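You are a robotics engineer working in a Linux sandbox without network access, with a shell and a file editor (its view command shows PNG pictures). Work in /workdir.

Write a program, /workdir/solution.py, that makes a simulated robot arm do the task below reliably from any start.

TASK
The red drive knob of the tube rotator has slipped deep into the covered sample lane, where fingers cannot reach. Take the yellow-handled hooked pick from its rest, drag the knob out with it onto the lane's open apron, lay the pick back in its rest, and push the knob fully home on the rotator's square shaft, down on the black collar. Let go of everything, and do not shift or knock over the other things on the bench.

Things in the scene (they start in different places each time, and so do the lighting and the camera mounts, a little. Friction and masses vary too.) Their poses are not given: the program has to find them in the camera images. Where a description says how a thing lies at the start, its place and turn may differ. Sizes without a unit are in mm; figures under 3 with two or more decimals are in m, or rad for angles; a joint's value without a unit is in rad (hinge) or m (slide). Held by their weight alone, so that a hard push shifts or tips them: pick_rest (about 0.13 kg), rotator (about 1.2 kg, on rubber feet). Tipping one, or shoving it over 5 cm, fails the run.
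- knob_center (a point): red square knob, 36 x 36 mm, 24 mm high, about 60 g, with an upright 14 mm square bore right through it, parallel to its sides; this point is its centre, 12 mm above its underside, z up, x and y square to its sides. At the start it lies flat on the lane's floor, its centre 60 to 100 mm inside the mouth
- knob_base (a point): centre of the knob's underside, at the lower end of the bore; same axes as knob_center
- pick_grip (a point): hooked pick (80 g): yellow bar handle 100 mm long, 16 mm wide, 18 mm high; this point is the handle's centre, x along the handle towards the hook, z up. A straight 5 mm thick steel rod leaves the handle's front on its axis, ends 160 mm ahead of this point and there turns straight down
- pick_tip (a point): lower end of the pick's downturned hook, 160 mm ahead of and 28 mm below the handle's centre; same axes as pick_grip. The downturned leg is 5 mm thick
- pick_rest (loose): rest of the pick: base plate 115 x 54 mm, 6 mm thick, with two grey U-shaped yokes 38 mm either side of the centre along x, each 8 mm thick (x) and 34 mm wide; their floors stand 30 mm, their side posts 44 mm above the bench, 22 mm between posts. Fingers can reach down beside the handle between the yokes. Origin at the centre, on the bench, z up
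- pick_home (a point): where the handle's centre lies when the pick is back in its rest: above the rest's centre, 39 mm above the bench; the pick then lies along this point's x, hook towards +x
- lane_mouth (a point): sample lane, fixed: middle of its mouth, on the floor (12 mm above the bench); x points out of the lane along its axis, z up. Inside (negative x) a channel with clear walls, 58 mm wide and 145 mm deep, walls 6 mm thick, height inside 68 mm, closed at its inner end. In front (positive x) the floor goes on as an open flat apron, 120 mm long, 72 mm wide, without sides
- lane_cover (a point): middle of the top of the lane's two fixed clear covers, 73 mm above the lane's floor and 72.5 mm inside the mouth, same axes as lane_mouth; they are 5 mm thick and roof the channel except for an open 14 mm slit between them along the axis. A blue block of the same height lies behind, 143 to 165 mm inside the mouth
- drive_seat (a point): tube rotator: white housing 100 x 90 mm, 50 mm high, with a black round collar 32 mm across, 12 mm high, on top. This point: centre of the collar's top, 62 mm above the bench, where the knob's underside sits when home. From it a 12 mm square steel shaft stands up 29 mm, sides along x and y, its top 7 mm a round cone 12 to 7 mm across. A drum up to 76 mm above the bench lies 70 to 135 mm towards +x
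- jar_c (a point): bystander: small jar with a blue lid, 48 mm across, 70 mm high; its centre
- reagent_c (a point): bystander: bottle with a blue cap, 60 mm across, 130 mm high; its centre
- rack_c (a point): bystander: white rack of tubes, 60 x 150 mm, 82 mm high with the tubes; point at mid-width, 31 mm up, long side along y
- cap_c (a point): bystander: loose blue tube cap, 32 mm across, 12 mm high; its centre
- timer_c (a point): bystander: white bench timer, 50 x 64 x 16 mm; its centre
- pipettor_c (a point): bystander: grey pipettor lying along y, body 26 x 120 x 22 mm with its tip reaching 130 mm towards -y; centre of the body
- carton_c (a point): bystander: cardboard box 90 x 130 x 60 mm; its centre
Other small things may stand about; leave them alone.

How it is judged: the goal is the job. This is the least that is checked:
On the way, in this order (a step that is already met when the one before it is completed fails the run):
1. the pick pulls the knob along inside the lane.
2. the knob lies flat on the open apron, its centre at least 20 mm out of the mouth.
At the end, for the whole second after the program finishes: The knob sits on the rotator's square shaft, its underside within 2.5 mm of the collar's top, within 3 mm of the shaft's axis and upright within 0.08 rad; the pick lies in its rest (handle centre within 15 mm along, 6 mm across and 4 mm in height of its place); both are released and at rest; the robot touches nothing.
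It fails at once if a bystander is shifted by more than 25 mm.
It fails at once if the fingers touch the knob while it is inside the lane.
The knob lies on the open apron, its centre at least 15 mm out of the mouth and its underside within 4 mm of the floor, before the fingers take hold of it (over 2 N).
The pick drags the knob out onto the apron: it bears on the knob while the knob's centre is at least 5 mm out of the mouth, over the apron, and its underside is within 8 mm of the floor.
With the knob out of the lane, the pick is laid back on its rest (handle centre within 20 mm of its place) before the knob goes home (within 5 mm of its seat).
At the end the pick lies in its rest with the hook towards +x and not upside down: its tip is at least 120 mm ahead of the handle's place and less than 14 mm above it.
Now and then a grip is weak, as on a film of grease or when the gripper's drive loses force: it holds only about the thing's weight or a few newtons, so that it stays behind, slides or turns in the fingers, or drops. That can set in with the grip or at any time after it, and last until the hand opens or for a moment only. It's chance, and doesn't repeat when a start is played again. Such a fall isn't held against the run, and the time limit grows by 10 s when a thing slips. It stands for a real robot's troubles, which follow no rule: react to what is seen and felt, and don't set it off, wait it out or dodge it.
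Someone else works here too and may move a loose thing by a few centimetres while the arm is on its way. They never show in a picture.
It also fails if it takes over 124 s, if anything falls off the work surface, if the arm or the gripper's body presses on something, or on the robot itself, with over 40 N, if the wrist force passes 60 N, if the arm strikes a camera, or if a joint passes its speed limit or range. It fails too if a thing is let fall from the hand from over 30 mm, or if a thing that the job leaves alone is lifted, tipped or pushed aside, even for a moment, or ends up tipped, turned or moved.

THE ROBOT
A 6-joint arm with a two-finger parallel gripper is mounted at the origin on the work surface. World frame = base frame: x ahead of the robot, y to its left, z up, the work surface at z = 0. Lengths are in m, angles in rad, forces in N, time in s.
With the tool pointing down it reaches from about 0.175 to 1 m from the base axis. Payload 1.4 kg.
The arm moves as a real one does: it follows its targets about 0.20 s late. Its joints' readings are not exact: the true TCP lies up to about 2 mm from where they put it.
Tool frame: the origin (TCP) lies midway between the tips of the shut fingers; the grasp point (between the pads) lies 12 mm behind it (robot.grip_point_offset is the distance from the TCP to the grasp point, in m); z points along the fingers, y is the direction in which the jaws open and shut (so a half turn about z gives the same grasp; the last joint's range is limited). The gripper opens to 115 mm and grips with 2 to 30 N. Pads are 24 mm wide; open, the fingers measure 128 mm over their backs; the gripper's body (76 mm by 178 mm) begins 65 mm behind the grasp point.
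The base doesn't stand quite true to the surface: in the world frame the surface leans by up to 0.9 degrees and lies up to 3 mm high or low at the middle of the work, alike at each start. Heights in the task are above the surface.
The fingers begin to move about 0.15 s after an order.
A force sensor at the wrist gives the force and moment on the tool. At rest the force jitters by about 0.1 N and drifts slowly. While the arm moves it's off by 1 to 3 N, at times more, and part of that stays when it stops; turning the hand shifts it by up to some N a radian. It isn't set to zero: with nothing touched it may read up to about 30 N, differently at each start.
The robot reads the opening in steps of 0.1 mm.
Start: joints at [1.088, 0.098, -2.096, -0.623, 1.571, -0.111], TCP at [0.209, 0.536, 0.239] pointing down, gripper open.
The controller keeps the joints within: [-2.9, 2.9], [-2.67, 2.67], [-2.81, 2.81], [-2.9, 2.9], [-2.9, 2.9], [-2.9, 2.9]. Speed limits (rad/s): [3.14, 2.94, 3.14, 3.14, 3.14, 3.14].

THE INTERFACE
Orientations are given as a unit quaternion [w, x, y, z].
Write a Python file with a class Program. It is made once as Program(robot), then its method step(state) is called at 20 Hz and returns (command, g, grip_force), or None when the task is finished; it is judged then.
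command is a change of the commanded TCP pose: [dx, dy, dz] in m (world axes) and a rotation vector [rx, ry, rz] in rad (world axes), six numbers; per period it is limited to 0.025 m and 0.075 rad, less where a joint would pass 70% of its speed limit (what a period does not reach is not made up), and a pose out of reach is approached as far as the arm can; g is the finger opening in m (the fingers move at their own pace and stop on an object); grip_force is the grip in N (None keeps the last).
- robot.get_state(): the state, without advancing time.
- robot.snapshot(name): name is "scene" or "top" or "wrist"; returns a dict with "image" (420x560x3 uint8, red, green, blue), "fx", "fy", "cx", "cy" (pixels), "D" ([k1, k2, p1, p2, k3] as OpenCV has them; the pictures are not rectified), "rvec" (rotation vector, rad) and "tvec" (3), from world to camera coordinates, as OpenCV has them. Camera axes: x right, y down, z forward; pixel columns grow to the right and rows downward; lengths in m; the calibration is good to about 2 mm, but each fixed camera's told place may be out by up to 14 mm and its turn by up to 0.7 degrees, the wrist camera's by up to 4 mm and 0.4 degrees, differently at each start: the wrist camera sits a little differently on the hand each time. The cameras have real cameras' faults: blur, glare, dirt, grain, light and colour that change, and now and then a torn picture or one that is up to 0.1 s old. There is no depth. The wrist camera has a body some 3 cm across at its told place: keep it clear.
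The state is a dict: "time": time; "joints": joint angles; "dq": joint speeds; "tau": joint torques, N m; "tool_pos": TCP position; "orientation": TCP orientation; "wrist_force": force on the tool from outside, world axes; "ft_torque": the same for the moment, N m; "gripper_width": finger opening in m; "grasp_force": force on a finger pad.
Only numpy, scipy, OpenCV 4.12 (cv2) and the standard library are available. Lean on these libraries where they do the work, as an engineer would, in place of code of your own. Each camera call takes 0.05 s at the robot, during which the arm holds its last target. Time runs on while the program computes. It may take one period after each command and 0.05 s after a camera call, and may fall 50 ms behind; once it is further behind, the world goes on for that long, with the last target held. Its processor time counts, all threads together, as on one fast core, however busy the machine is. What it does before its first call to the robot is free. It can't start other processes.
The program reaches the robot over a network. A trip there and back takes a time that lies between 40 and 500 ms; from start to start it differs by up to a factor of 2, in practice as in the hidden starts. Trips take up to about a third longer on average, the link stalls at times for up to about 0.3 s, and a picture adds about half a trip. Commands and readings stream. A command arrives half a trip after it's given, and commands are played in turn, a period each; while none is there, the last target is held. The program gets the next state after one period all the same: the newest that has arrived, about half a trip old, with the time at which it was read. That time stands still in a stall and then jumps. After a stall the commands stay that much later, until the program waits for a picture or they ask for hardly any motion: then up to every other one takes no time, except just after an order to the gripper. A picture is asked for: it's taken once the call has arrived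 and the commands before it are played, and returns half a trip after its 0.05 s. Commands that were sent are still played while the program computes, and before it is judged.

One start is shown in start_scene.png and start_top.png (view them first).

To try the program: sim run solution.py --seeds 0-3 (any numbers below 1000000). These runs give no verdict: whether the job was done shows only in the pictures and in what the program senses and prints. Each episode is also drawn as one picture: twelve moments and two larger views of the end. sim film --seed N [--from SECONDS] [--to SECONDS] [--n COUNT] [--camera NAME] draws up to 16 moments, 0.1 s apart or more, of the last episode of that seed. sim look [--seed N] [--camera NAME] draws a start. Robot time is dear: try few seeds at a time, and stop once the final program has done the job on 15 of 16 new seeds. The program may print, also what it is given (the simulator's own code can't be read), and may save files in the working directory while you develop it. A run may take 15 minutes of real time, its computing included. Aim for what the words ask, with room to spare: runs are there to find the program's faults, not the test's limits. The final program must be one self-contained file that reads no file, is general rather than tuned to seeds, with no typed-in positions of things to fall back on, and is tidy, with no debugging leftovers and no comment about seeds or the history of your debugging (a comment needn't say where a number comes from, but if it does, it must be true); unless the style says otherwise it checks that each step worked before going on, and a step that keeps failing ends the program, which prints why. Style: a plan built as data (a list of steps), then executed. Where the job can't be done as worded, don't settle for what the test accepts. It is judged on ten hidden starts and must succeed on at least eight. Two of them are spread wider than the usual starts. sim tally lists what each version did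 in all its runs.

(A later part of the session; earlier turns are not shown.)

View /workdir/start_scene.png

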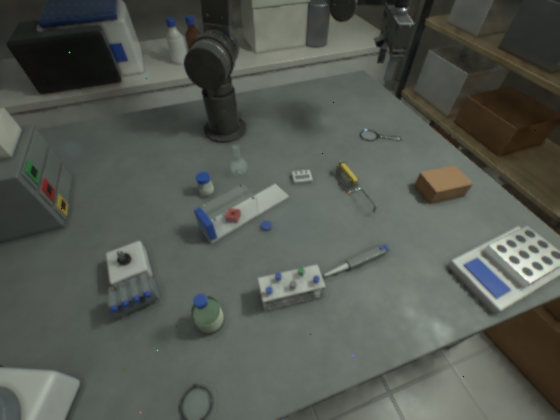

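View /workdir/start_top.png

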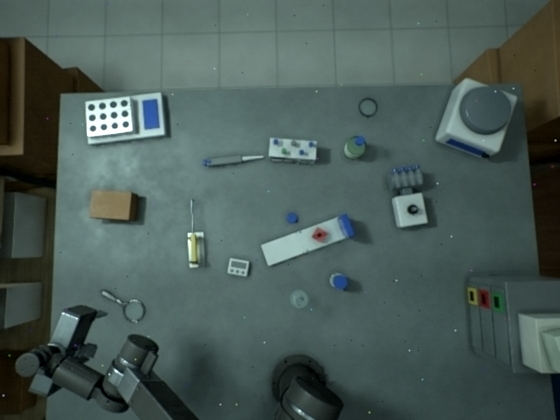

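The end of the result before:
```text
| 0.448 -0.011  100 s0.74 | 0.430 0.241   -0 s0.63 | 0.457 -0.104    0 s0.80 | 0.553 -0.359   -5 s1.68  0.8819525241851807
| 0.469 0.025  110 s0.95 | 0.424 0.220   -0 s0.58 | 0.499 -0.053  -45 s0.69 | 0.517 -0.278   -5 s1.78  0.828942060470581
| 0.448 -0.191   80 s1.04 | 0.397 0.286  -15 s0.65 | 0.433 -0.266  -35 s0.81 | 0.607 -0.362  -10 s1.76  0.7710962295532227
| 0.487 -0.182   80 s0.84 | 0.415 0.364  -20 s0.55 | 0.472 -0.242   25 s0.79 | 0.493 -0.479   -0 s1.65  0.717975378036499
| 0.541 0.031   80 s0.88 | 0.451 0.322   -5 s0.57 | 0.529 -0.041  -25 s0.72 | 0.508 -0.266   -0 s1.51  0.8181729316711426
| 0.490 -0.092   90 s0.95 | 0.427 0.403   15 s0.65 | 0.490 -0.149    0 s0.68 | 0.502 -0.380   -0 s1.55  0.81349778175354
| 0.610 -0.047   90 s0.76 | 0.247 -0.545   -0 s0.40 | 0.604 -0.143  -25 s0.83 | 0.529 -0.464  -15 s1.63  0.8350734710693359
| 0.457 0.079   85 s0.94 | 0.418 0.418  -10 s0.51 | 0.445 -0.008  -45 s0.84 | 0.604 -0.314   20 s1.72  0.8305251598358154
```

```bash
cd /workdir; cat > x1.py <<'E'
import pickle,time
class Program:
    def __init__(s,robot):
        s.r=robot; s.gen=s.run(); s.g=.115; s.log=[]; s.shots=[]
    def step(s,st):
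        s.st=st
        o=next(s.gen,None)
        s.log.append((st,s.T.copy()))
        if o is None: pickle.dump((s.shots,s.log),open('d/x1_%s.pkl'%s.tag,'wb'))
        return o
    def tool(s):
        T=np.eye(4);T[:3,:3]=Rotation.from_quat(s.st['orientation'],scalar_first=True).as_matrix();T[:3,3]=s.st['tool_pos'];return T
    def send(s,T):
        c=np.r_[T[:3,3]-s.T[:3,3],rotvec_of(T@inv(s.T))];s.T=T
        yield c,s.g,30
    def move(s,T,v=.35,w=1.3):
        A=s.T;d=T[:3,3]-A[:3,3];r=rotvec_of(T@inv(A))
        n=int(max(np.linalg.norm(d)/v*1.57,np.linalg.norm(r)/w*1.57,.5)/DT)+1
        for i in range(1,n+1):
            u=.5-.5*np.cos(np.pi*i/n);B=pose(rotvec=r*u)@A;B[:3,3]=A[:3,3]+d*u
            yield from s.send(B)
    def wait(s,t):
        for i in range(int(t/DT)): yield from s.send(s.T)
    def snap(s,name):
        yield from s.wait(.5)
        sh=s.r.snapshot('wrist');s.shots.append((name,sh,s.r.get_state()))
    def view(s,p,yaw,dist):
        T=flat(0,0,0,yaw)@DOWN;C=T@s.cam
        T[:3,3]=p-C[:3,3]-C[:3,2]*dist
        return T
    def run(s):
        s.T=s.tool();s.tag='%.0f'%abs(s.st['wrist_force'][2]*1000)
        top=s.r.snapshot('top');s.shots.append(('top',top,s.st));s.shots.append(('scene',s.r.snapshot('scene'),s.st))
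        w=s.r.snapshot('wrist');s.cam=inv(s.T)@Picture(w).camera;s.shots.append(('w0',w,s.st))
        m=BenchMap(Picture(top))
        L,_=m.find(LANE_PLAN,.012);H,_=m.find(HANDLE_PLAN,.044,np.pi,(.2,.8,0,.6));Ro,_=m.find(ROTATOR_PLAN,.05,np.pi)
        print(s.tag)
        ly=yaw_of(L)-np.pi
        yield from s.move(s.view(H[:3,3],yaw_of(H),.27));yield from s.snap('pick0')
        yield from s.move(s.view(H[:3,3],yaw_of(H),.20));yield from s.snap('pick1')
        yield from s.move(at_height(s.T,.18))
        yield from s.move(s.view(Ro[:3,3],yaw_of(Ro),.29));yield from s.snap('rot0')
        yield from s.move(s.view(Ro[:3,3],yaw_of(Ro)-np.pi/2,.23));yield from s.snap('rot1')
        yield from s.move(at_height(s.T,.17))
        yield from s.move(s.view(apply(L,[-.03,0,0]),ly+np.pi/2,.30));yield from s.snap('lane0')
        yield from s.move(s.view(apply(L,[-.03,0,0]),ly,.27));yield from s.snap('lane1')
        s.g=.036;yield from s.wait(1);yield from s.snap('g36')
        s.g=0;yield from s.wait(1);yield from s.snap('g0')
E
cat src/a_base.py src/b_top.py x1.py > p1.py; sim run p1.py --seeds 4-7; cat > v2.py <<'E'
import pickle,glob,cv2,numpy as np,sys
for k,f in enumerate(sorted(glob.glob('d/x1_*'))):
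    S,log=pickle.load(open(f,'rb'));ims=[s[1]['image'] for s in S[2:]]
    cv2.imwrite('a%d.png'%k,np.vstack([np.hstack(ims[i:i+3]) for i in (0,3,6)])[...,::-1]);print(k,f)
E
python3 v2.py
```

View /workdir/a0.png

View /workdir/a1.png

View /workdir/a2.png

```text
seed 4: ran (23.8 s, 0.7 s of it while the program computed)
  peaks (forces smoothed over 0.04 s; joint_speed as a share of its limit): {'wrist_N': 0.93, 'joint_speed': 0.41}
  printed:
    2121
seed 5: ran (25.5 s, 0.63 s of it while the program computed)
  peaks (forces smoothed over 0.04 s; joint_speed as a share of its limit): {'wrist_N': 0.96, 'joint_speed': 0.41}
  printed:
    1387
seed 6: ran (24.08 s, 0.72 s of it while the program computed)
  peaks (forces smoothed over 0.04 s; joint_speed as a share of its limit): {'wrist_N': 0.95, 'joint_speed': 0.41}
  printed:
    869
seed 7: ran (26.67 s, 0.68 s of it while the program computed)
  peaks (forces smoothed over 0.04 s; joint_speed as a share of its limit): {'wrist_N': 0.95, 'joint_speed': 0.41}
  printed:
    593
seed 4 drawn, picture: /workdir/pics/film_12_4.png
seed 5 drawn, picture: /workdir/pics/film_12_5.png
seed 6 drawn, picture: /workdir/pics/film_12_6.png
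seed 7 drawn, picture: /workdir/pics/film_12_7.png
4 run
0 d/x1_1387.pkl
1 d/x1_2121.pkl
2 d/x1_593.pkl
3 d/x1_869.pkl
```

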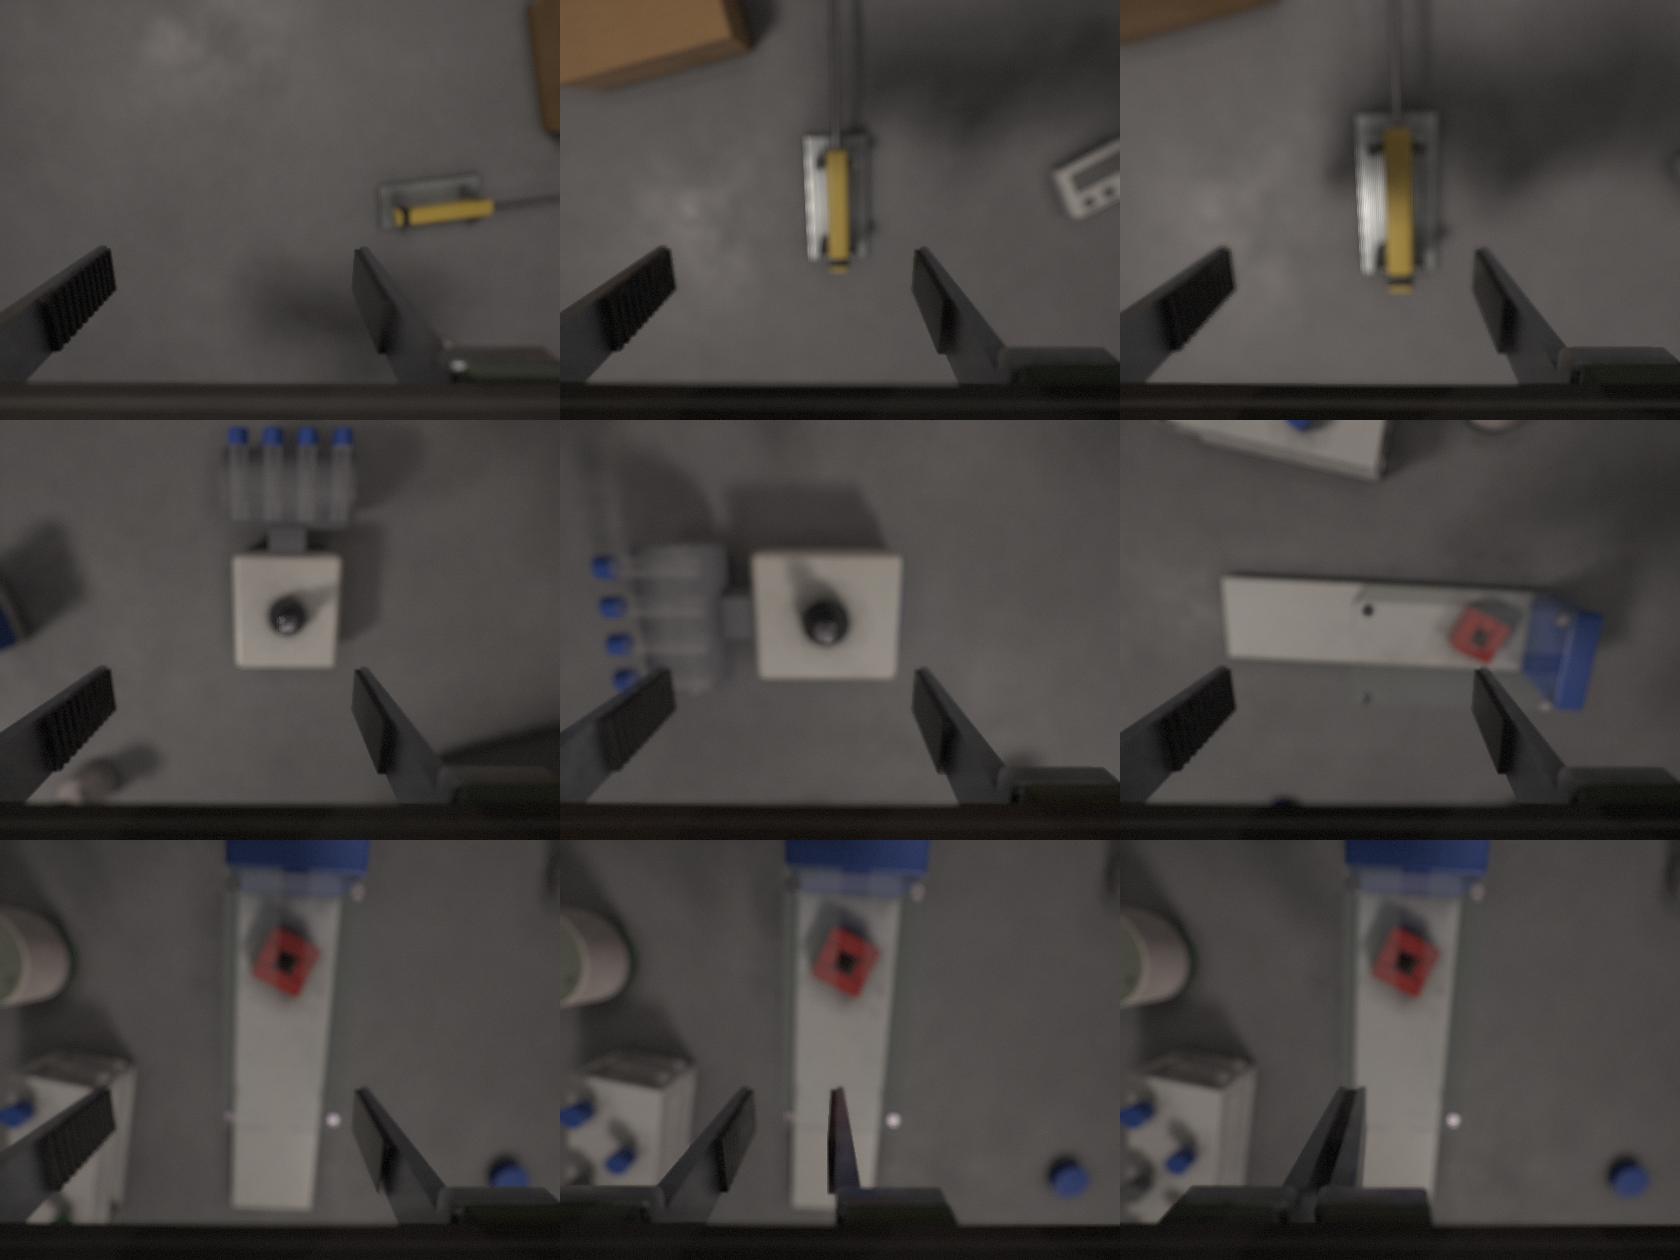

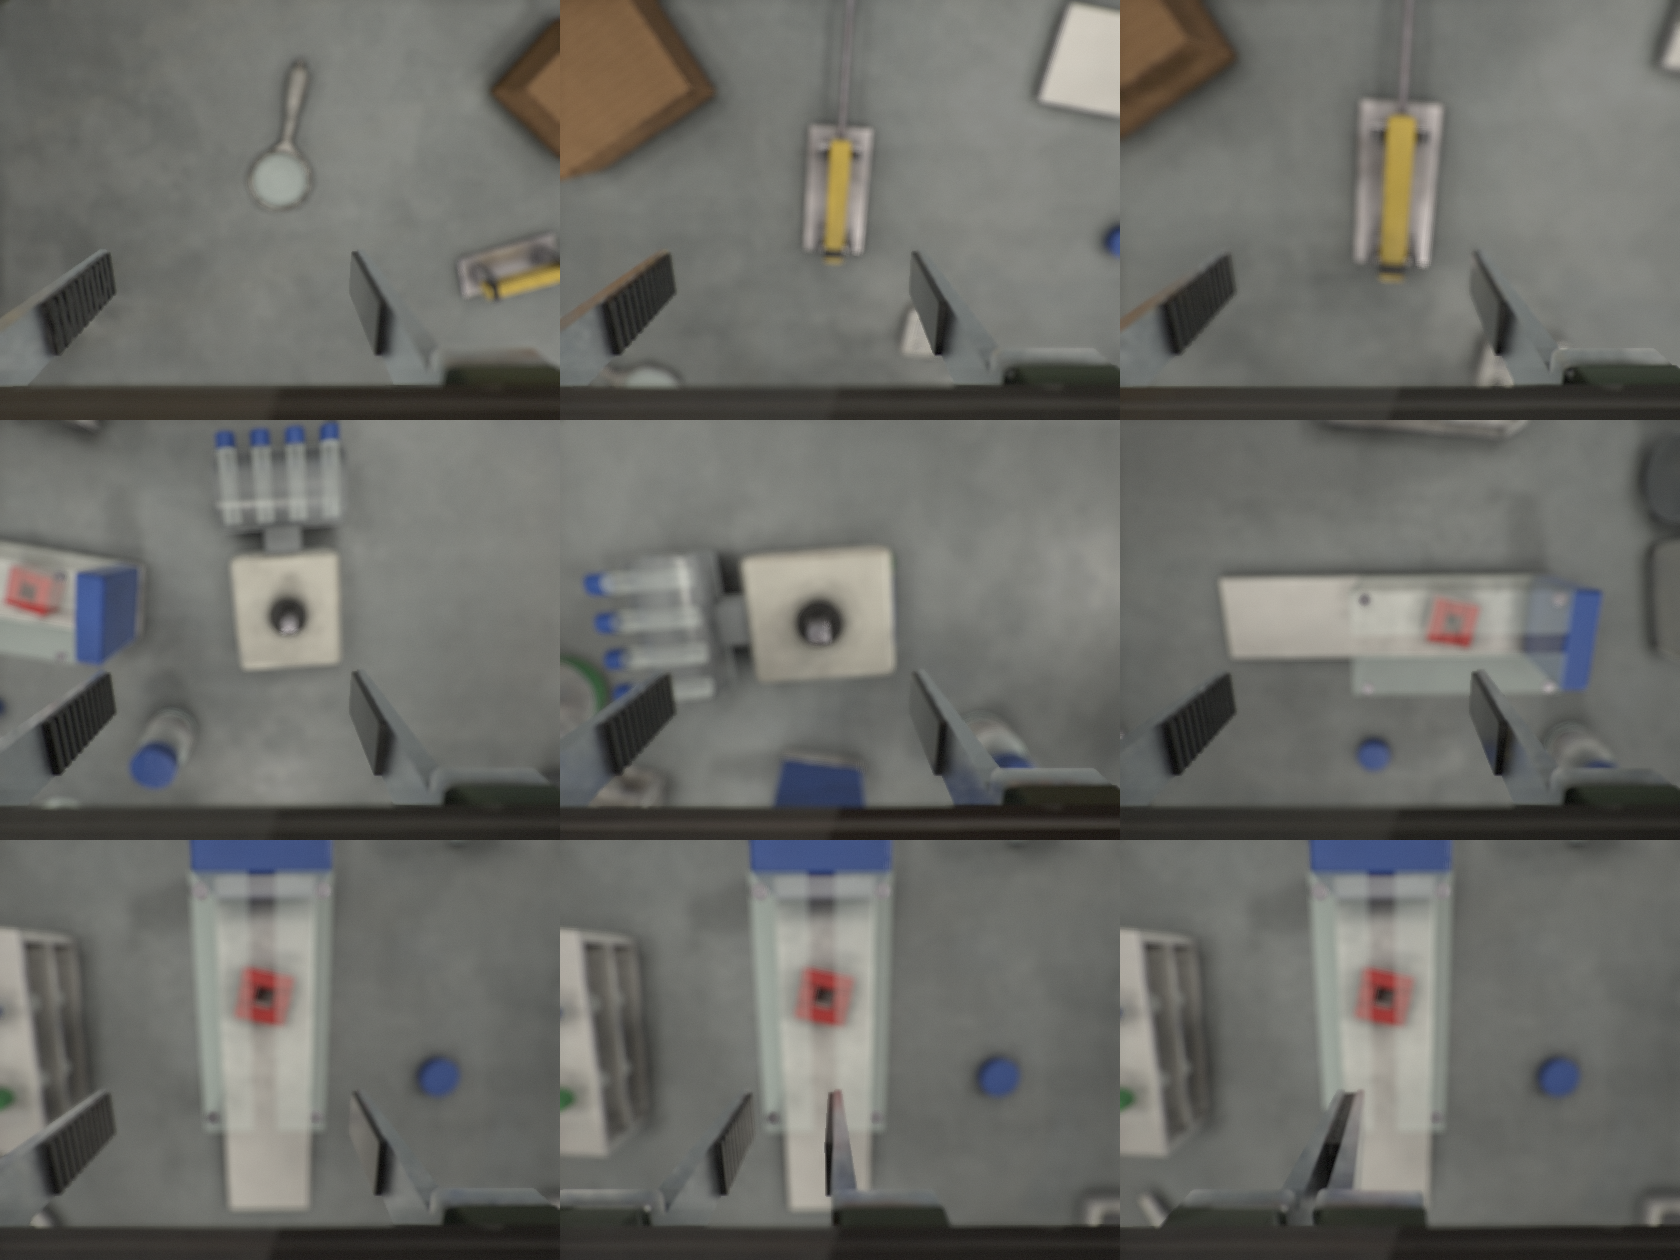

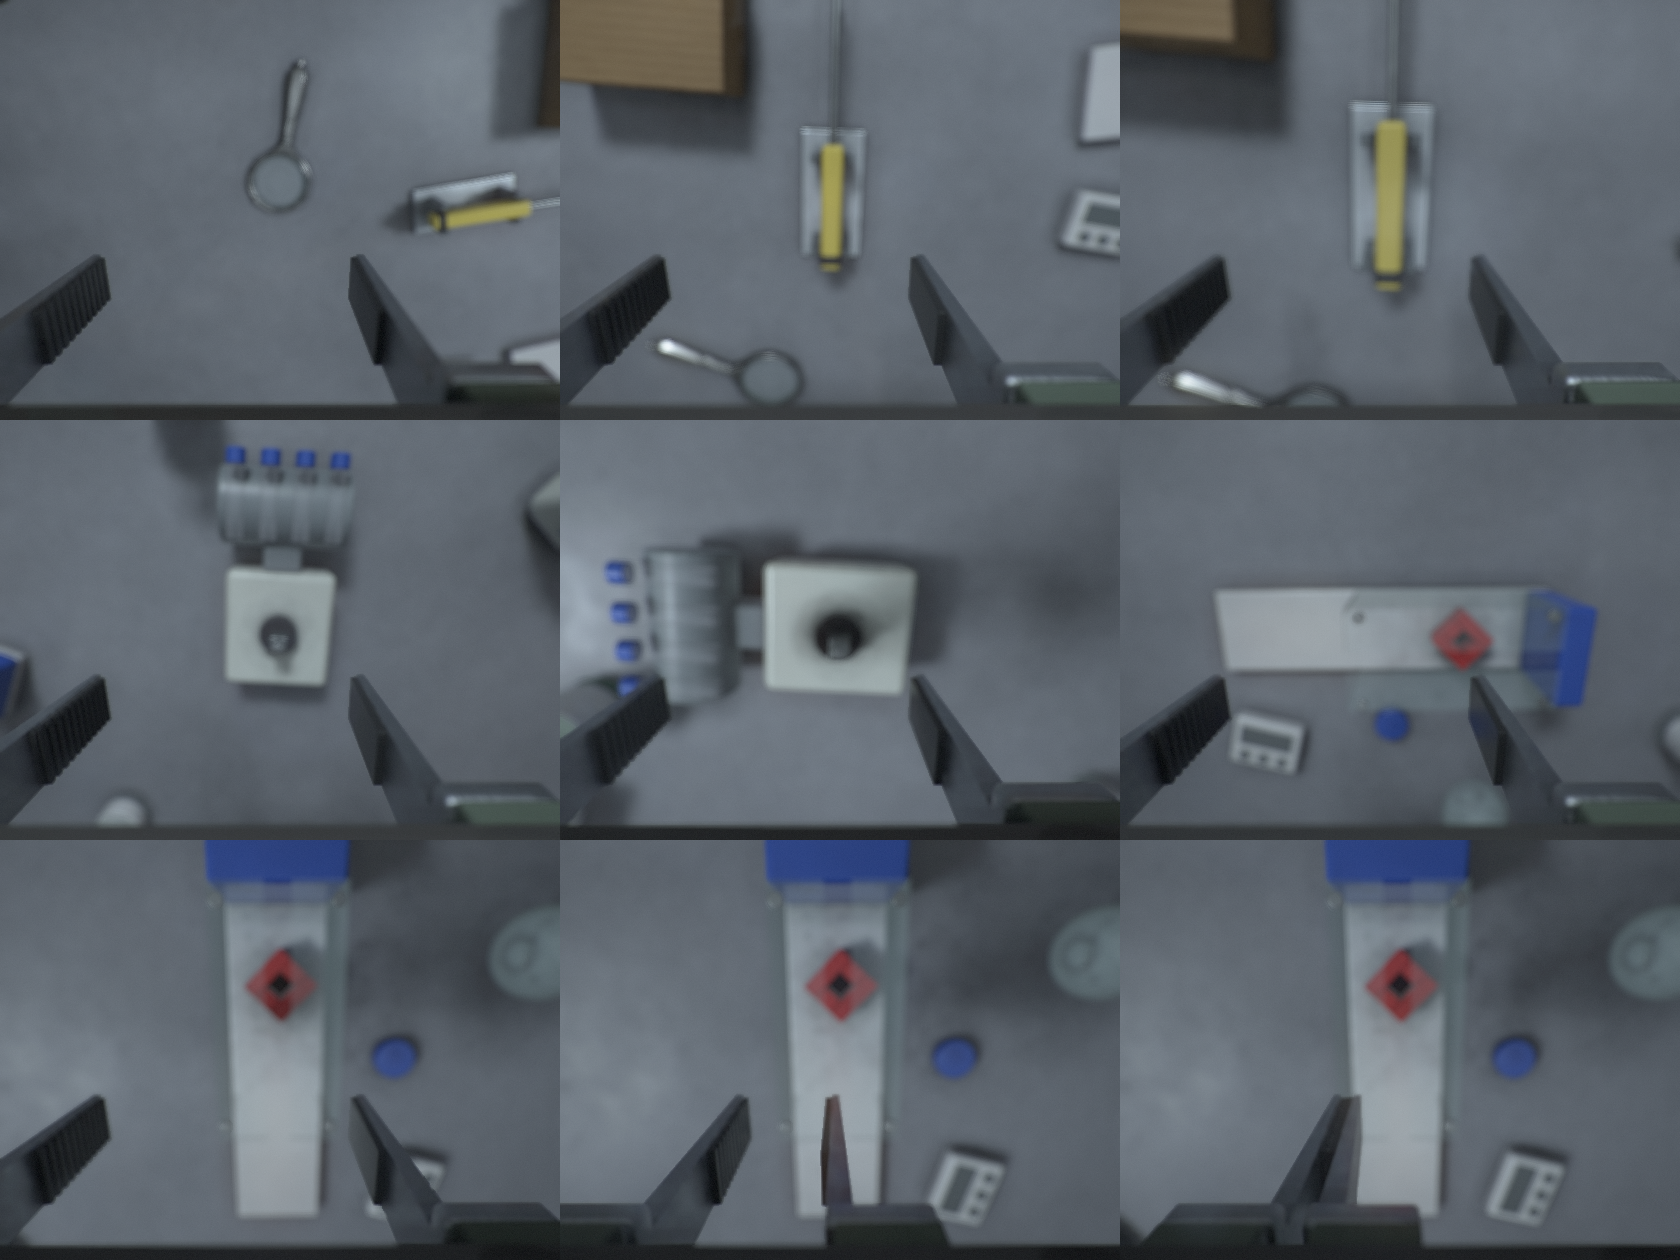

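```bash
cd /workdir; cat > v3.py <<'E'
exec(open('src/a_base.py').read())
import pickle,glob
np.set_printoptions(precision=2,suppress=True,linewidth=200)
def tool(st):
    T=np.eye(4);T[:3,:3]=Rotation.from_quat(st['orientation'],scalar_first=True).as_matrix();T[:3,3]=st['tool_pos'];return T
rows=[]
for f in sorted(glob.glob('d/x1_*')):
    S,log=pickle.load(open(f,'rb'))
    n,sh,st=S[5];P=Picture(sh);T=tool(st);w=st['gripper_width']/2
    im=cv2.resize(cv2.convertScaleAbs(P.image,alpha=1.6),None,fx=3,fy=3,interpolation=cv2.INTER_CUBIC)
    for s in(-1,1):
        for x,z in((0,0),(.006,0),(-.006,0),(.012,-.037),(-.012,-.037)):
            cv2.circle(im,tuple(np.round(P.project(apply(T,[x,s*w,z]))*3+1).astype(int)),2,(255,0,0),-1)
    rows.append(np.hstack([im[700:1150,:450],im[700:1150,950:1350]]))
    print([ (inv(tool(s[2]))@Picture(s[1]).camera)[:3,3]*1e3 for s in S[2:7]])
cv2.imwrite('a.png',np.vstack([np.hstack(rows[:2]),np.hstack(rows[2:])])[...,::-1])
for st,T in log[:190:2]: print('%.2f'%st['time'],T[:3,3]*1e3,(st['tool_pos']-T[:3,3])*1e3,np.degrees(rotvec_of(tool(st)@inv(T))),st['wrist_force'],st['ft_torque']*10)
for st,T in log[-62::2]: print('%.2f'%st['time'],st['gripper_width'],st['grasp_force'],st['wrist_force'],st['ft_torque']*10)
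E
python3 v3.py
```

View /workdir/a.png

```text
[array([  76.21,   23.95, -149.54]), array([  76.07,   23.89, -149.72]), array([  76.37,   23.84, -149.66]), array([  76.07,   23.74, -149.55]), array([  76.2 ,   23.92, -149.49])]
[array([  76.2 ,   23.96, -149.55]), array([  75.78,   23.52, -150.02]), array([  76.46,   23.92, -149.69]), array([  76.17,   23.7 , -149.66]), array([  76.26,   23.98, -149.5 ])]
[array([  76.2 ,   23.96, -149.55]), array([  75.96,   23.86, -149.82]), array([  76.38,   23.9 , -149.87]), array([  76.26,   23.54, -149.74]), array([  76.32,   24.05, -149.49])]
[array([  76.21,   23.95, -149.55]), array([  76.  ,   23.71, -149.86]), array([  76.42,   23.94, -149.7 ]), array([  76.17,   23.65, -149.68]), array([  76.34,   24.02, -149.5 ])]
0.00 [209.84 535.11 237.66] [-0.98  0.5   0.39] [-0.    0.    0.25] [-3.01  7.95  0.87] [2.08 0.65 0.56]
1.76 [217.6  531.15 234.57] [-8.76  4.47  3.49] [-0.    0.    2.22] [-2.83  8.02  0.97] [2.18 0.79 0.58]
1.83 [232.57 523.52 228.62] [-23.72  12.1    9.44] [-0.    0.01  6.02] [-3.03  8.06  0.83] [1.96 0.87 0.47]
1.97 [253.61 512.8  220.25] [-44.75  22.82  17.81] [-0.01  0.01 11.35] [-3.21  7.92  0.78] [2.06 0.82 0.51]
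2.07 [279.18 499.77 210.07] [-68.42  35.49  28.24] [ 0.08 -0.05 17.32] [-3.96  7.98  0.73] [2.17 1.12 0.38]
2.17 [307.37 485.4  198.86] [-89.75  47.03  37.9 ] [ 0.19 -0.15 22.75] [-2.95  8.26  0.54] [2.29 1.1  0.29]
2.27 [336.09 470.76 187.43] [-106.29   55.1    43.96] [ 0.13 -0.11 26.94] [-2.99  8.81  0.29] [1.98 1.02 0.3 ]
2.35 [363.23 456.93 176.63] [-119.11   61.48   48.64] [ 0.08 -0.08 30.22] [-3.81  9.1   1.27] [ 2.1   0.87 -0.09]
2.44 [386.75 444.94 167.27] [-124.31   64.15   50.54] [ 0.06 -0.06 31.56] [-4.17  7.15  0.97] [ 2.15  1.08 -0.2 ]
2.56 [404.92 435.68 160.04] [-113.98   59.27   46.76] [ 0.07 -0.09 28.97] [-2.08  7.31  2.26] [ 1.99  0.91 -0.55]
2.65 [416.39 429.83 155.48] [-100.6    52.47   41.3 ] [ 0.05 -0.07 25.61] [-3.28  6.47  3.5 ] [ 1.75  0.73 -0.87]
2.77 [420.31 427.83 153.92] [-73.26  37.63  29.21] [-0.03  0.03 18.6 ] [-2.1   8.   -0.59] [ 1.82  0.58 -1.29]
2.86 [420.31 427.83 153.92] [-50.61  25.53  19.51] [-0.08  0.08 12.83] [-3.34  7.37  0.96] [ 1.81  0.68 -1.46]
2.95 [420.31 427.83 153.92] [-31.1   15.38  11.51] [-0.1   0.1   7.92] [-3.98  6.6  -1.09] [ 1.7   0.49 -1.71]
3.05 [420.31 427.83 153.92] [-15.18   6.97   4.89] [-0.12  0.11  3.92] [-1.95  8.08  1.38] [ 1.47  0.41 -1.69]
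3.17 [420.31 427.83 153.92] [-5.06  1.59  0.68] [-0.13  0.12  1.33] [-1.99  7.99  1.06] [ 1.62  0.48 -1.89]
3.26 [420.31 427.83 153.92] [-2.15  0.5   0.34] [-0.06  0.03  0.55] [-2.37  7.34  1.16] [ 1.86  0.65 -1.84]
3.70 [418.83 427.43 148.58] [1.22 0.78 6.11] [ 0.03 -0.08  0.04] [-2.69  7.21  0.66] [ 1.83  0.83 -1.97]
3.80 [414.85 426.36 134.26] [ 5.32  1.73 20.25] [ 0.02 -0.07  0.02] [-2.68  7.26  0.79] [ 1.74  0.85 -1.93]
3.90 [409.63 424.96 115.5 ] [10.63  3.07 38.95] [ 0.01 -0.07  0.01] [-2.65  7.19  0.68] [ 1.95  0.86 -1.75]
4.00 [404.84 423.67  98.26] [15.58  4.43 56.16] [ 0.04 -0.1   0.  ] [-2.79  7.26  0.77] [ 1.81  0.95 -1.96]
4.11 [401.99 422.9   88.01] [18.92  5.6  64.47] [ 0.2  -0.3  -0.05] [-3.12  6.85  1.41] [ 1.84  0.77 -1.79]
4.22 [401.62 422.8   86.65] [16.4   4.56 54.31] [ 0.22 -0.32 -0.09] [-1.69  7.22  2.37] [ 1.72  0.76 -1.83]
4.31 [401.62 422.8   86.65] [12.35  3.17 40.68] [ 0.13 -0.21 -0.09] [-2.33  8.64  1.66] [ 1.68  0.69 -1.84]
4.42 [401.62 422.8   86.65] [ 6.62  1.14 21.44] [-0.03 -0.02 -0.08] [-4.07  8.76  0.22] [ 1.71  0.92 -1.84]
4.52 [401.62 422.8   86.65] [ 2.22 -0.57  7.33] [-0.2   0.19 -0.07] [-3.56  6.3   0.58] [ 1.64  0.91 -1.85]
4.61 [401.62 422.8   86.65] [ 0.36 -1.04  1.35] [-0.23  0.22 -0.05] [-3.03  6.9   0.78] [ 1.52  1.1  -2.05]
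4.72 [401.62 422.8   88.54] [ 0.7  -0.04 -0.63] [-0.03 -0.02 -0.03] [-2.82  7.37  1.17] [ 1.89  0.94 -1.85]
5.17 [401.62 422.8  102.76] [  0.34   0.33 -14.8 ] [ 0.06 -0.13 -0.  ] [-2.88  7.17  0.78] [ 1.88  0.97 -2.03]
5.28 [401.62 422.8  126.68] [  0.23   0.27 -39.02] [ 0.04 -0.11  0.  ] [-2.66  7.17  0.7 ] [ 1.87  0.92 -1.91]
5.38 [401.62 422.8  152.71] [  0.16   0.2  -65.26] [ 0.03 -0.09  0.  ] [-2.97  7.29  1.03] [ 1.6   0.91 -1.94]
5.45 [401.62 422.8  172.59] [ -0.22  -0.14 -84.91] [-0.05  0.   -0.  ] [-2.21  7.3   0.76] [ 1.85  0.77 -1.95]
5.57 [401.62 422.8  180.  ] [ -1.88  -1.53 -84.5 ] [-0.36  0.36  0.  ] [-1.45  5.92  0.89] [ 1.6   0.79 -1.78]
5.67 [401.82 421.27 180.  ] [ -1.71   0.32 -63.61] [-0.31  0.31  0.03] [-2.11  7.88  2.31] [ 1.74  0.78 -1.99]
5.76 [402.43 416.71 179.99] [ -1.33   5.72 -42.75] [-0.14  0.11  0.12] [-4.96  7.7   1.61] [ 1.79  0.82 -1.87]
5.85 [403.44 409.15 179.98] [ -1.31  14.15 -20.99] [ 0.1  -0.17  0.26] [-3.57  6.9   1.4 ] [ 1.81  0.71 -1.85]
5.97 [404.85 398.66 179.97] [-2.09 25.23 -3.03] [ 0.3  -0.42  0.47] [-2.47  8.26  1.95] [ 1.88  0.81 -1.88]
6.08 [406.64 385.3  179.96] [-4.82 37.67 -0.55] [ 0.15 -0.23  0.74] [-3.07  7.64  1.59] [ 1.94  0.97 -1.86]
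6.17 [408.8  369.19 179.94] [-7.18 51.01 -1.38] [-0.03 -0.02  1.05] [-2.7   7.43  0.62] [ 2.    0.75 -1.97]
6.24 [411.32 350.45 179.92] [-9.4  66.24 -1.81] [-0.1   0.06  1.35] [-2.64  8.25  2.15] [ 1.94  0.9  -1.84]
6.38 [414.16 329.23 179.9 ] [-10.95  76.56  -1.44] [-0.14  0.12  1.53] [-3.3   7.94  0.91] [ 1.99  0.99 -2.1 ]
6.43 [417.32 305.69 179.87] [-13.03  94.    -0.78] [-0.1   0.07  1.85] [-2.9   8.76  0.91] [ 1.78  0.82 -2.01]
6.54 [420.76 280.02 179.84] [-14.22 105.76   0.09] [-0.04 -0.01  2.06] [-3.12  7.1   1.07] [ 1.83  0.76 -1.96]
6.65 [424.46 252.43 179.81] [-15.39 116.2    0.47] [-0.02 -0.04  2.25] [-4.15  7.38  0.05] [ 1.92  0.87 -2.07]
6.73 [428.39 223.12 179.78] [-17.17 130.2    0.57] [-0.01 -0.05  2.52] [-1.8   8.93  1.16] [ 1.88  0.83 -1.93]
6.87 [432.51 192.32 179.74] [-17.45 133.02   0.63] [-0.01 -0.05  2.57] [-1.75  6.45  0.96] [ 1.98  0.84 -1.91]
6.97 [436.81 160.28 179.71] [-18.24 139.37   0.71] [-0.01 -0.05  2.7 ] [-2.49  7.02  2.81] [ 1.92  0.88 -2.02]
7.06 [441.24 127.25 179.67] [-19.77 150.95   0.73] [-0.02 -0.05  2.93] [-3.3   8.27  2.85] [ 2.    0.81 -1.91]
7.17 [445.77  93.48 179.64] [-19.92 152.49   0.79] [-0.02 -0.06  2.96] [-2.25  7.2   1.6 ] [ 1.62  0.87 -1.9 ]
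7.25 [450.35  59.25 179.6 ] [-21.54 164.8    0.85] [-0.02 -0.07  3.2 ] [-3.16  7.27 -0.72] [ 1.75  0.84 -2.03]
7.37 [454.97  24.81 179.56] [-21.31 163.53   0.92] [-0.02 -0.08  3.17] [-2.74  7.49  2.66] [ 1.79  0.76 -2.02]
7.47 [459.58  -9.56 179.52] [-21.13 163.3    1.06] [-0.01 -0.13  3.16] [-0.44  5.6   0.26] [ 1.89  0.8  -1.99]
7.56 [464.14 -43.6  179.48] [-21.89 169.97   1.18] [-0.01 -0.16  3.28] [-3.61  4.88 -0.47] [ 1.82  0.87 -2.  ]
7.67 [468.62 -77.03 179.45] [-21.4  167.09   1.29] [-0.02 -0.2   3.21] [-1.44  8.1   0.71] [ 1.79  0.84 -2.12]
7.75 [ 472.99 -109.59  179.41] [-21.94 171.33   1.35] [-0.03 -0.2   3.27] [-1.96  6.7   1.24] [ 1.74  0.76 -2.04]
7.88 [ 477.21 -141.04  179.38] [-21.18 160.12   1.32] [-0.04 -0.18  3.04] [-2.09  7.09  2.6 ] [ 1.71  0.94 -2.23]
7.97 [ 481.24 -171.12  179.34] [-21.31 159.04   1.37] [-0.05 -0.16  3.  ] [-2.96  5.26  1.21] [ 1.67  1.07 -2.2 ]
8.07 [ 485.06 -199.61  179.31] [-20.25 151.     1.42] [-0.05 -0.14  2.83] [-2.76  4.76  0.  ] [ 1.65  0.95 -2.13]
8.17 [ 488.63 -226.26  179.28] [-19.8  147.31   1.42] [-0.05 -0.13  2.74] [-1.74  7.48  1.76] [ 1.67  0.68 -2.18]
8.23 [ 491.93 -250.89  179.25] [-20.26 150.31   1.42] [-0.05 -0.12  2.79] [-1.01  7.03 -0.27] [ 1.72  0.93 -2.1 ]
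8.38 [ 494.94 -273.29  179.23] [-17.21 128.2    1.61] [-0.08 -0.17  2.36] [-4.45  6.41  1.15] [ 1.6   0.93 -2.36]
8.47 [ 497.62 -293.29  179.21] [-15.98 118.44   1.64] [-0.09 -0.17  2.17] [-3.13  8.9   1.36] [ 1.71  0.79 -2.19]
8.58 [ 499.96 -310.73  179.19] [-14.41 105.5    1.58] [-0.09 -0.16  1.91] [-2.67  7.58  1.97] [ 1.56  0.89 -2.27]
8.68 [ 501.93 -325.48  179.17] [-13.03  94.12   1.55] [-0.09 -0.15  1.7 ] [-2.86  6.55  2.58] [ 1.61  0.86 -2.18]
8.77 [ 503.53 -337.42  179.16] [-12.04  85.85   1.51] [-0.09 -0.14  1.54] [-2.96  6.84  1.9 ] [ 1.57  1.   -2.36]
8.86 [ 504.75 -346.46  179.15] [-10.64  74.45   1.46] [-0.09 -0.14  1.32] [-2.97  6.7   1.51] [ 1.66  0.95 -2.23]
8.92 [ 505.56 -352.52  179.14] [-9.93 68.55  1.44] [-0.09 -0.14  1.2 ] [-3.06  6.73  1.31] [ 1.51  0.93 -2.35]
9.07 [ 505.97 -355.57  179.14] [-6.27 43.58  1.2 ] [-0.06 -0.11  0.76] [-1.85  6.75  1.08] [ 1.64  0.86 -2.24]
9.16 [ 506.02 -355.95  179.14] [-4.39 31.95  0.97] [-0.05 -0.1   0.56] [-2.86  6.84  1.85] [ 1.42  0.95 -2.48]
9.28 [ 506.02 -355.95  179.14] [-2.42 18.53  0.6 ] [-0.02 -0.07  0.33] [-2.4   6.37  0.8 ] [ 1.44  0.99 -2.24]
9.37 [ 506.02 -355.95  179.14] [-1.33 10.75  0.48] [-0.01 -0.07  0.2 ] [-1.24  6.68  0.66] [ 1.49  0.82 -2.24]
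9.47 [ 506.02 -355.95  179.14] [-0.51  4.69  0.45] [-0.01 -0.07  0.09] [-2.82  7.28  0.77] [ 1.48  0.94 -2.23]
9.56 [ 506.02 -355.95  179.14] [-0.2   2.34  0.45] [-0.01 -0.07  0.05] [-2.32  6.63  1.01] [ 1.49  0.92 -2.2 ]
9.68 [ 506.05 -355.97  179.04] [-0.15  1.2   0.62] [-0.   -0.07  0.19] [-2.47  7.11  1.03] [ 1.66  0.86 -2.25]
10.14 [ 506.32 -356.13  178.26] [-0.27  0.42  1.37] [-0.01 -0.07  1.39] [-2.47  7.37  0.96] [ 1.71  0.97 -2.22]
10.25 [ 506.86 -356.43  176.71] [-0.8   0.67  2.91] [-0.01 -0.07  3.8 ] [-2.63  7.33  1.02] [ 1.69  0.9  -2.24]
10.35 [ 507.65 -356.88  174.44] [-1.58  1.09  5.17] [-0.01 -0.07  7.33] [-2.71  7.41  0.9 ] [ 1.71  0.99 -2.38]
10.44 [ 508.66 -357.47  171.52] [-2.58  1.66  7.95] [-0.   -0.06 11.59] [-2.64  7.31  0.64] [ 1.76  1.02 -2.34]
10.48 [ 509.88 -358.16  168.02] [-3.79  2.36 11.24] [ 0.01 -0.05 16.73] [-2.54  7.97  1.02] [ 1.75  0.99 -2.34]
10.65 [ 511.26 -358.96  164.03] [-4.68  2.72 13.62] [ 0.   -0.05 20.42] [-2.83  5.88  1.25] [ 1.51  1.06 -2.35]
10.74 [ 512.78 -359.82  159.67] [-5.81  3.26 16.5 ] [ 0.02 -0.04 25.24] [-2.88  6.67  0.2 ] [ 1.61  1.06 -2.4 ]
10.85 [ 514.38 -360.74  155.05] [-7.03  3.83 19.56] [ 0.02 -0.03 30.09] [-2.13  6.42  1.33] [ 1.56  0.94 -2.22]
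10.93 [ 516.02 -361.68  150.31] [-8.07  4.23 22.83] [-0.01 -0.05 34.64] [-3.98  6.69  1.58] [ 1.65  1.05 -2.52]
11.04 [ 517.67 -362.63  145.56] [-8.71  4.3  24.48] [-0.02 -0.06 37.01] [-3.34  7.14  2.45] [ 1.52  1.1  -2.45]
11.15 [ 519.27 -363.55  140.95] [-9.09  4.26 25.02] [-0.01 -0.05 38.04] [-0.77  7.29  1.48] [ 1.69  1.05 -2.64]
11.25 [ 520.79 -364.41  136.59] [-9.21  4.3  25.13] [-0.   -0.05 38.42] [-2.51  5.99  0.7 ] [ 1.7   1.02 -2.49]
11.35 [ 522.17 -365.21  132.6 ] [-9.06  4.2  24.61] [ 0.   -0.04 37.72] [-2.69  7.21  1.04] [ 1.56  1.05 -2.44]
11.39 [ 523.39 -365.9   129.1 ] [-9.61  4.53 26.18] [ 0.   -0.04 40.22] [-3.79  6.75  1.11] [ 1.49  1.28 -2.5 ]
11.56 [ 524.4  -366.49  126.17] [-7.94  3.56 21.23] [ 0.01 -0.02 32.66] [-3.1   6.19  2.18] [ 1.63  1.25 -2.28]
11.65 [ 525.19 -366.94  123.91] [-7.27  3.17 19.22] [ 0.01 -0.01 29.63] [-2.39  5.02  1.03] [ 1.59  1.33 -2.16]
11.74 [ 525.72 -367.24  122.36] [-6.41  2.69 16.65] [ 0.01  0.01 25.74] [-2.51  6.28  1.09] [ 1.69  1.28 -1.88]
11.85 [ 526.   -367.4   121.58] [-5.16  1.96 12.91] [ 0.02  0.02 20.05] [-1.71  5.57  1.75] [ 1.67  1.24 -1.74]
11.94 [ 526.03 -367.42  121.48] [-4.03  1.33  9.59] [ 0.02  0.03 14.96] [-3.96  4.55  1.28] [ 1.58  1.26 -1.58]
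12.04 [ 526.03 -367.42  121.48] [-2.96  0.7   6.34] [ 0.02  0.04 10.03] [-4.19  6.19  1.15] [ 1.79  1.3  -1.21]
12.15 [ 526.03 -367.42  121.48] [-2.01  0.16  3.55] [0.02 0.05 5.76] [-3.54  6.28  1.42] [ 1.72  1.37 -1.07]
18.52 0.11502 0.0 [-3.39  6.86  1.34] [ 1.84  1.28 -0.96]
19.00 0.11502 0.0 [-3.84  5.88  0.89] [ 1.6   1.31 -0.85]
19.07 0.11502 0.0 [-3.68  5.99  0.94] [ 1.68  1.37 -0.73]
19.21 0.11502 0.0 [-3.73  6.03  0.89] [ 1.88  1.26 -1.06]
19.31 0.114345 0.0 [-3.6   6.07  0.86] [ 1.81  1.31 -0.93]
19.38 0.10638 0.0 [-3.46  6.09  0.88] [ 1.75  1.35 -0.87]
19.51 0.087345 0.0 [-3.65  6.15  0.94] [ 1.87  1.35 -0.95]
19.61 0.07155 0.0 [-3.48  5.98  0.91] [ 1.73  1.32 -0.79]
19.71 0.05562 0.0 [-3.54  6.06  0.86] [ 1.82  1.43 -0.83]
19.79 0.042525 0.0 [-3.49  6.04  0.92] [ 1.74  1.32 -0.89]
19.88 0.03699 0.0 [-3.6   6.05  0.99] [ 1.77  1.41 -1.03]
19.98 0.036180000000000004 0.0 [-3.64  6.14  1.05] [ 1.71  1.29 -0.97]
20.05 0.036045 0.0 [-3.51  6.16  0.99] [ 1.73  1.39 -1.01]
20.15 0.036045 0.0 [-3.53  6.22  1.01] [ 1.74  1.29 -0.99]
20.15 0.036045 0.0 [-3.53  6.22  1.01] [ 1.74  1.29 -0.99]
20.40 0.036045 0.0 [-3.61  6.11  1.02] [ 1.87  1.29 -0.88]
20.89 0.036045 0.0 [-3.61  5.99  0.98] [ 1.8   1.27 -0.86]
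20.99 0.036045 0.0 [-3.45  6.1   1.02] [ 1.91  1.34 -0.97]
21.09 0.036045 0.0 [-3.5   6.13  1.04] [ 1.8   1.39 -0.81]
21.19 0.036045 0.0 [-3.45  6.07  0.99] [ 1.83  1.3  -0.93]
21.27 0.03348 0.0 [-3.47  6.04  0.9 ] [ 1.88  1.4  -0.92]
21.37 0.021330000000000002 0.0 [-3.69  6.08  0.97] [ 1.95  1.38 -0.99]
21.49 0.00351 0.0 [-3.48  6.02  0.88] [ 1.73  1.29 -0.94]
21.60 0.000405 0.0 [-3.5   5.98  1.07] [ 1.87  1.32 -0.9 ]
21.68 0.000405 0.0 [-3.44  6.17  0.94] [ 1.8   1.34 -0.95]
21.79 0.000405 0.0 [-3.38  6.    1.02] [ 1.6   1.35 -0.97]
21.88 0.000405 0.0 [-3.49  6.06  1.06] [ 1.8   1.36 -0.99]
21.93 0.000405 0.0 [-3.53  6.15  1.12] [ 1.81  1.37 -0.93]
22.09 0.000405 0.0 [-3.61  5.93  0.96] [ 1.78  1.41 -0.99]
22.18 0.000405 0.0 [-3.43  6.06  1.01] [ 1.76  1.41 -1.01]
22.25 0.000405 0.0 [-3.52  6.11  1.02] [ 1.82  1.4  -0.9 ]
```

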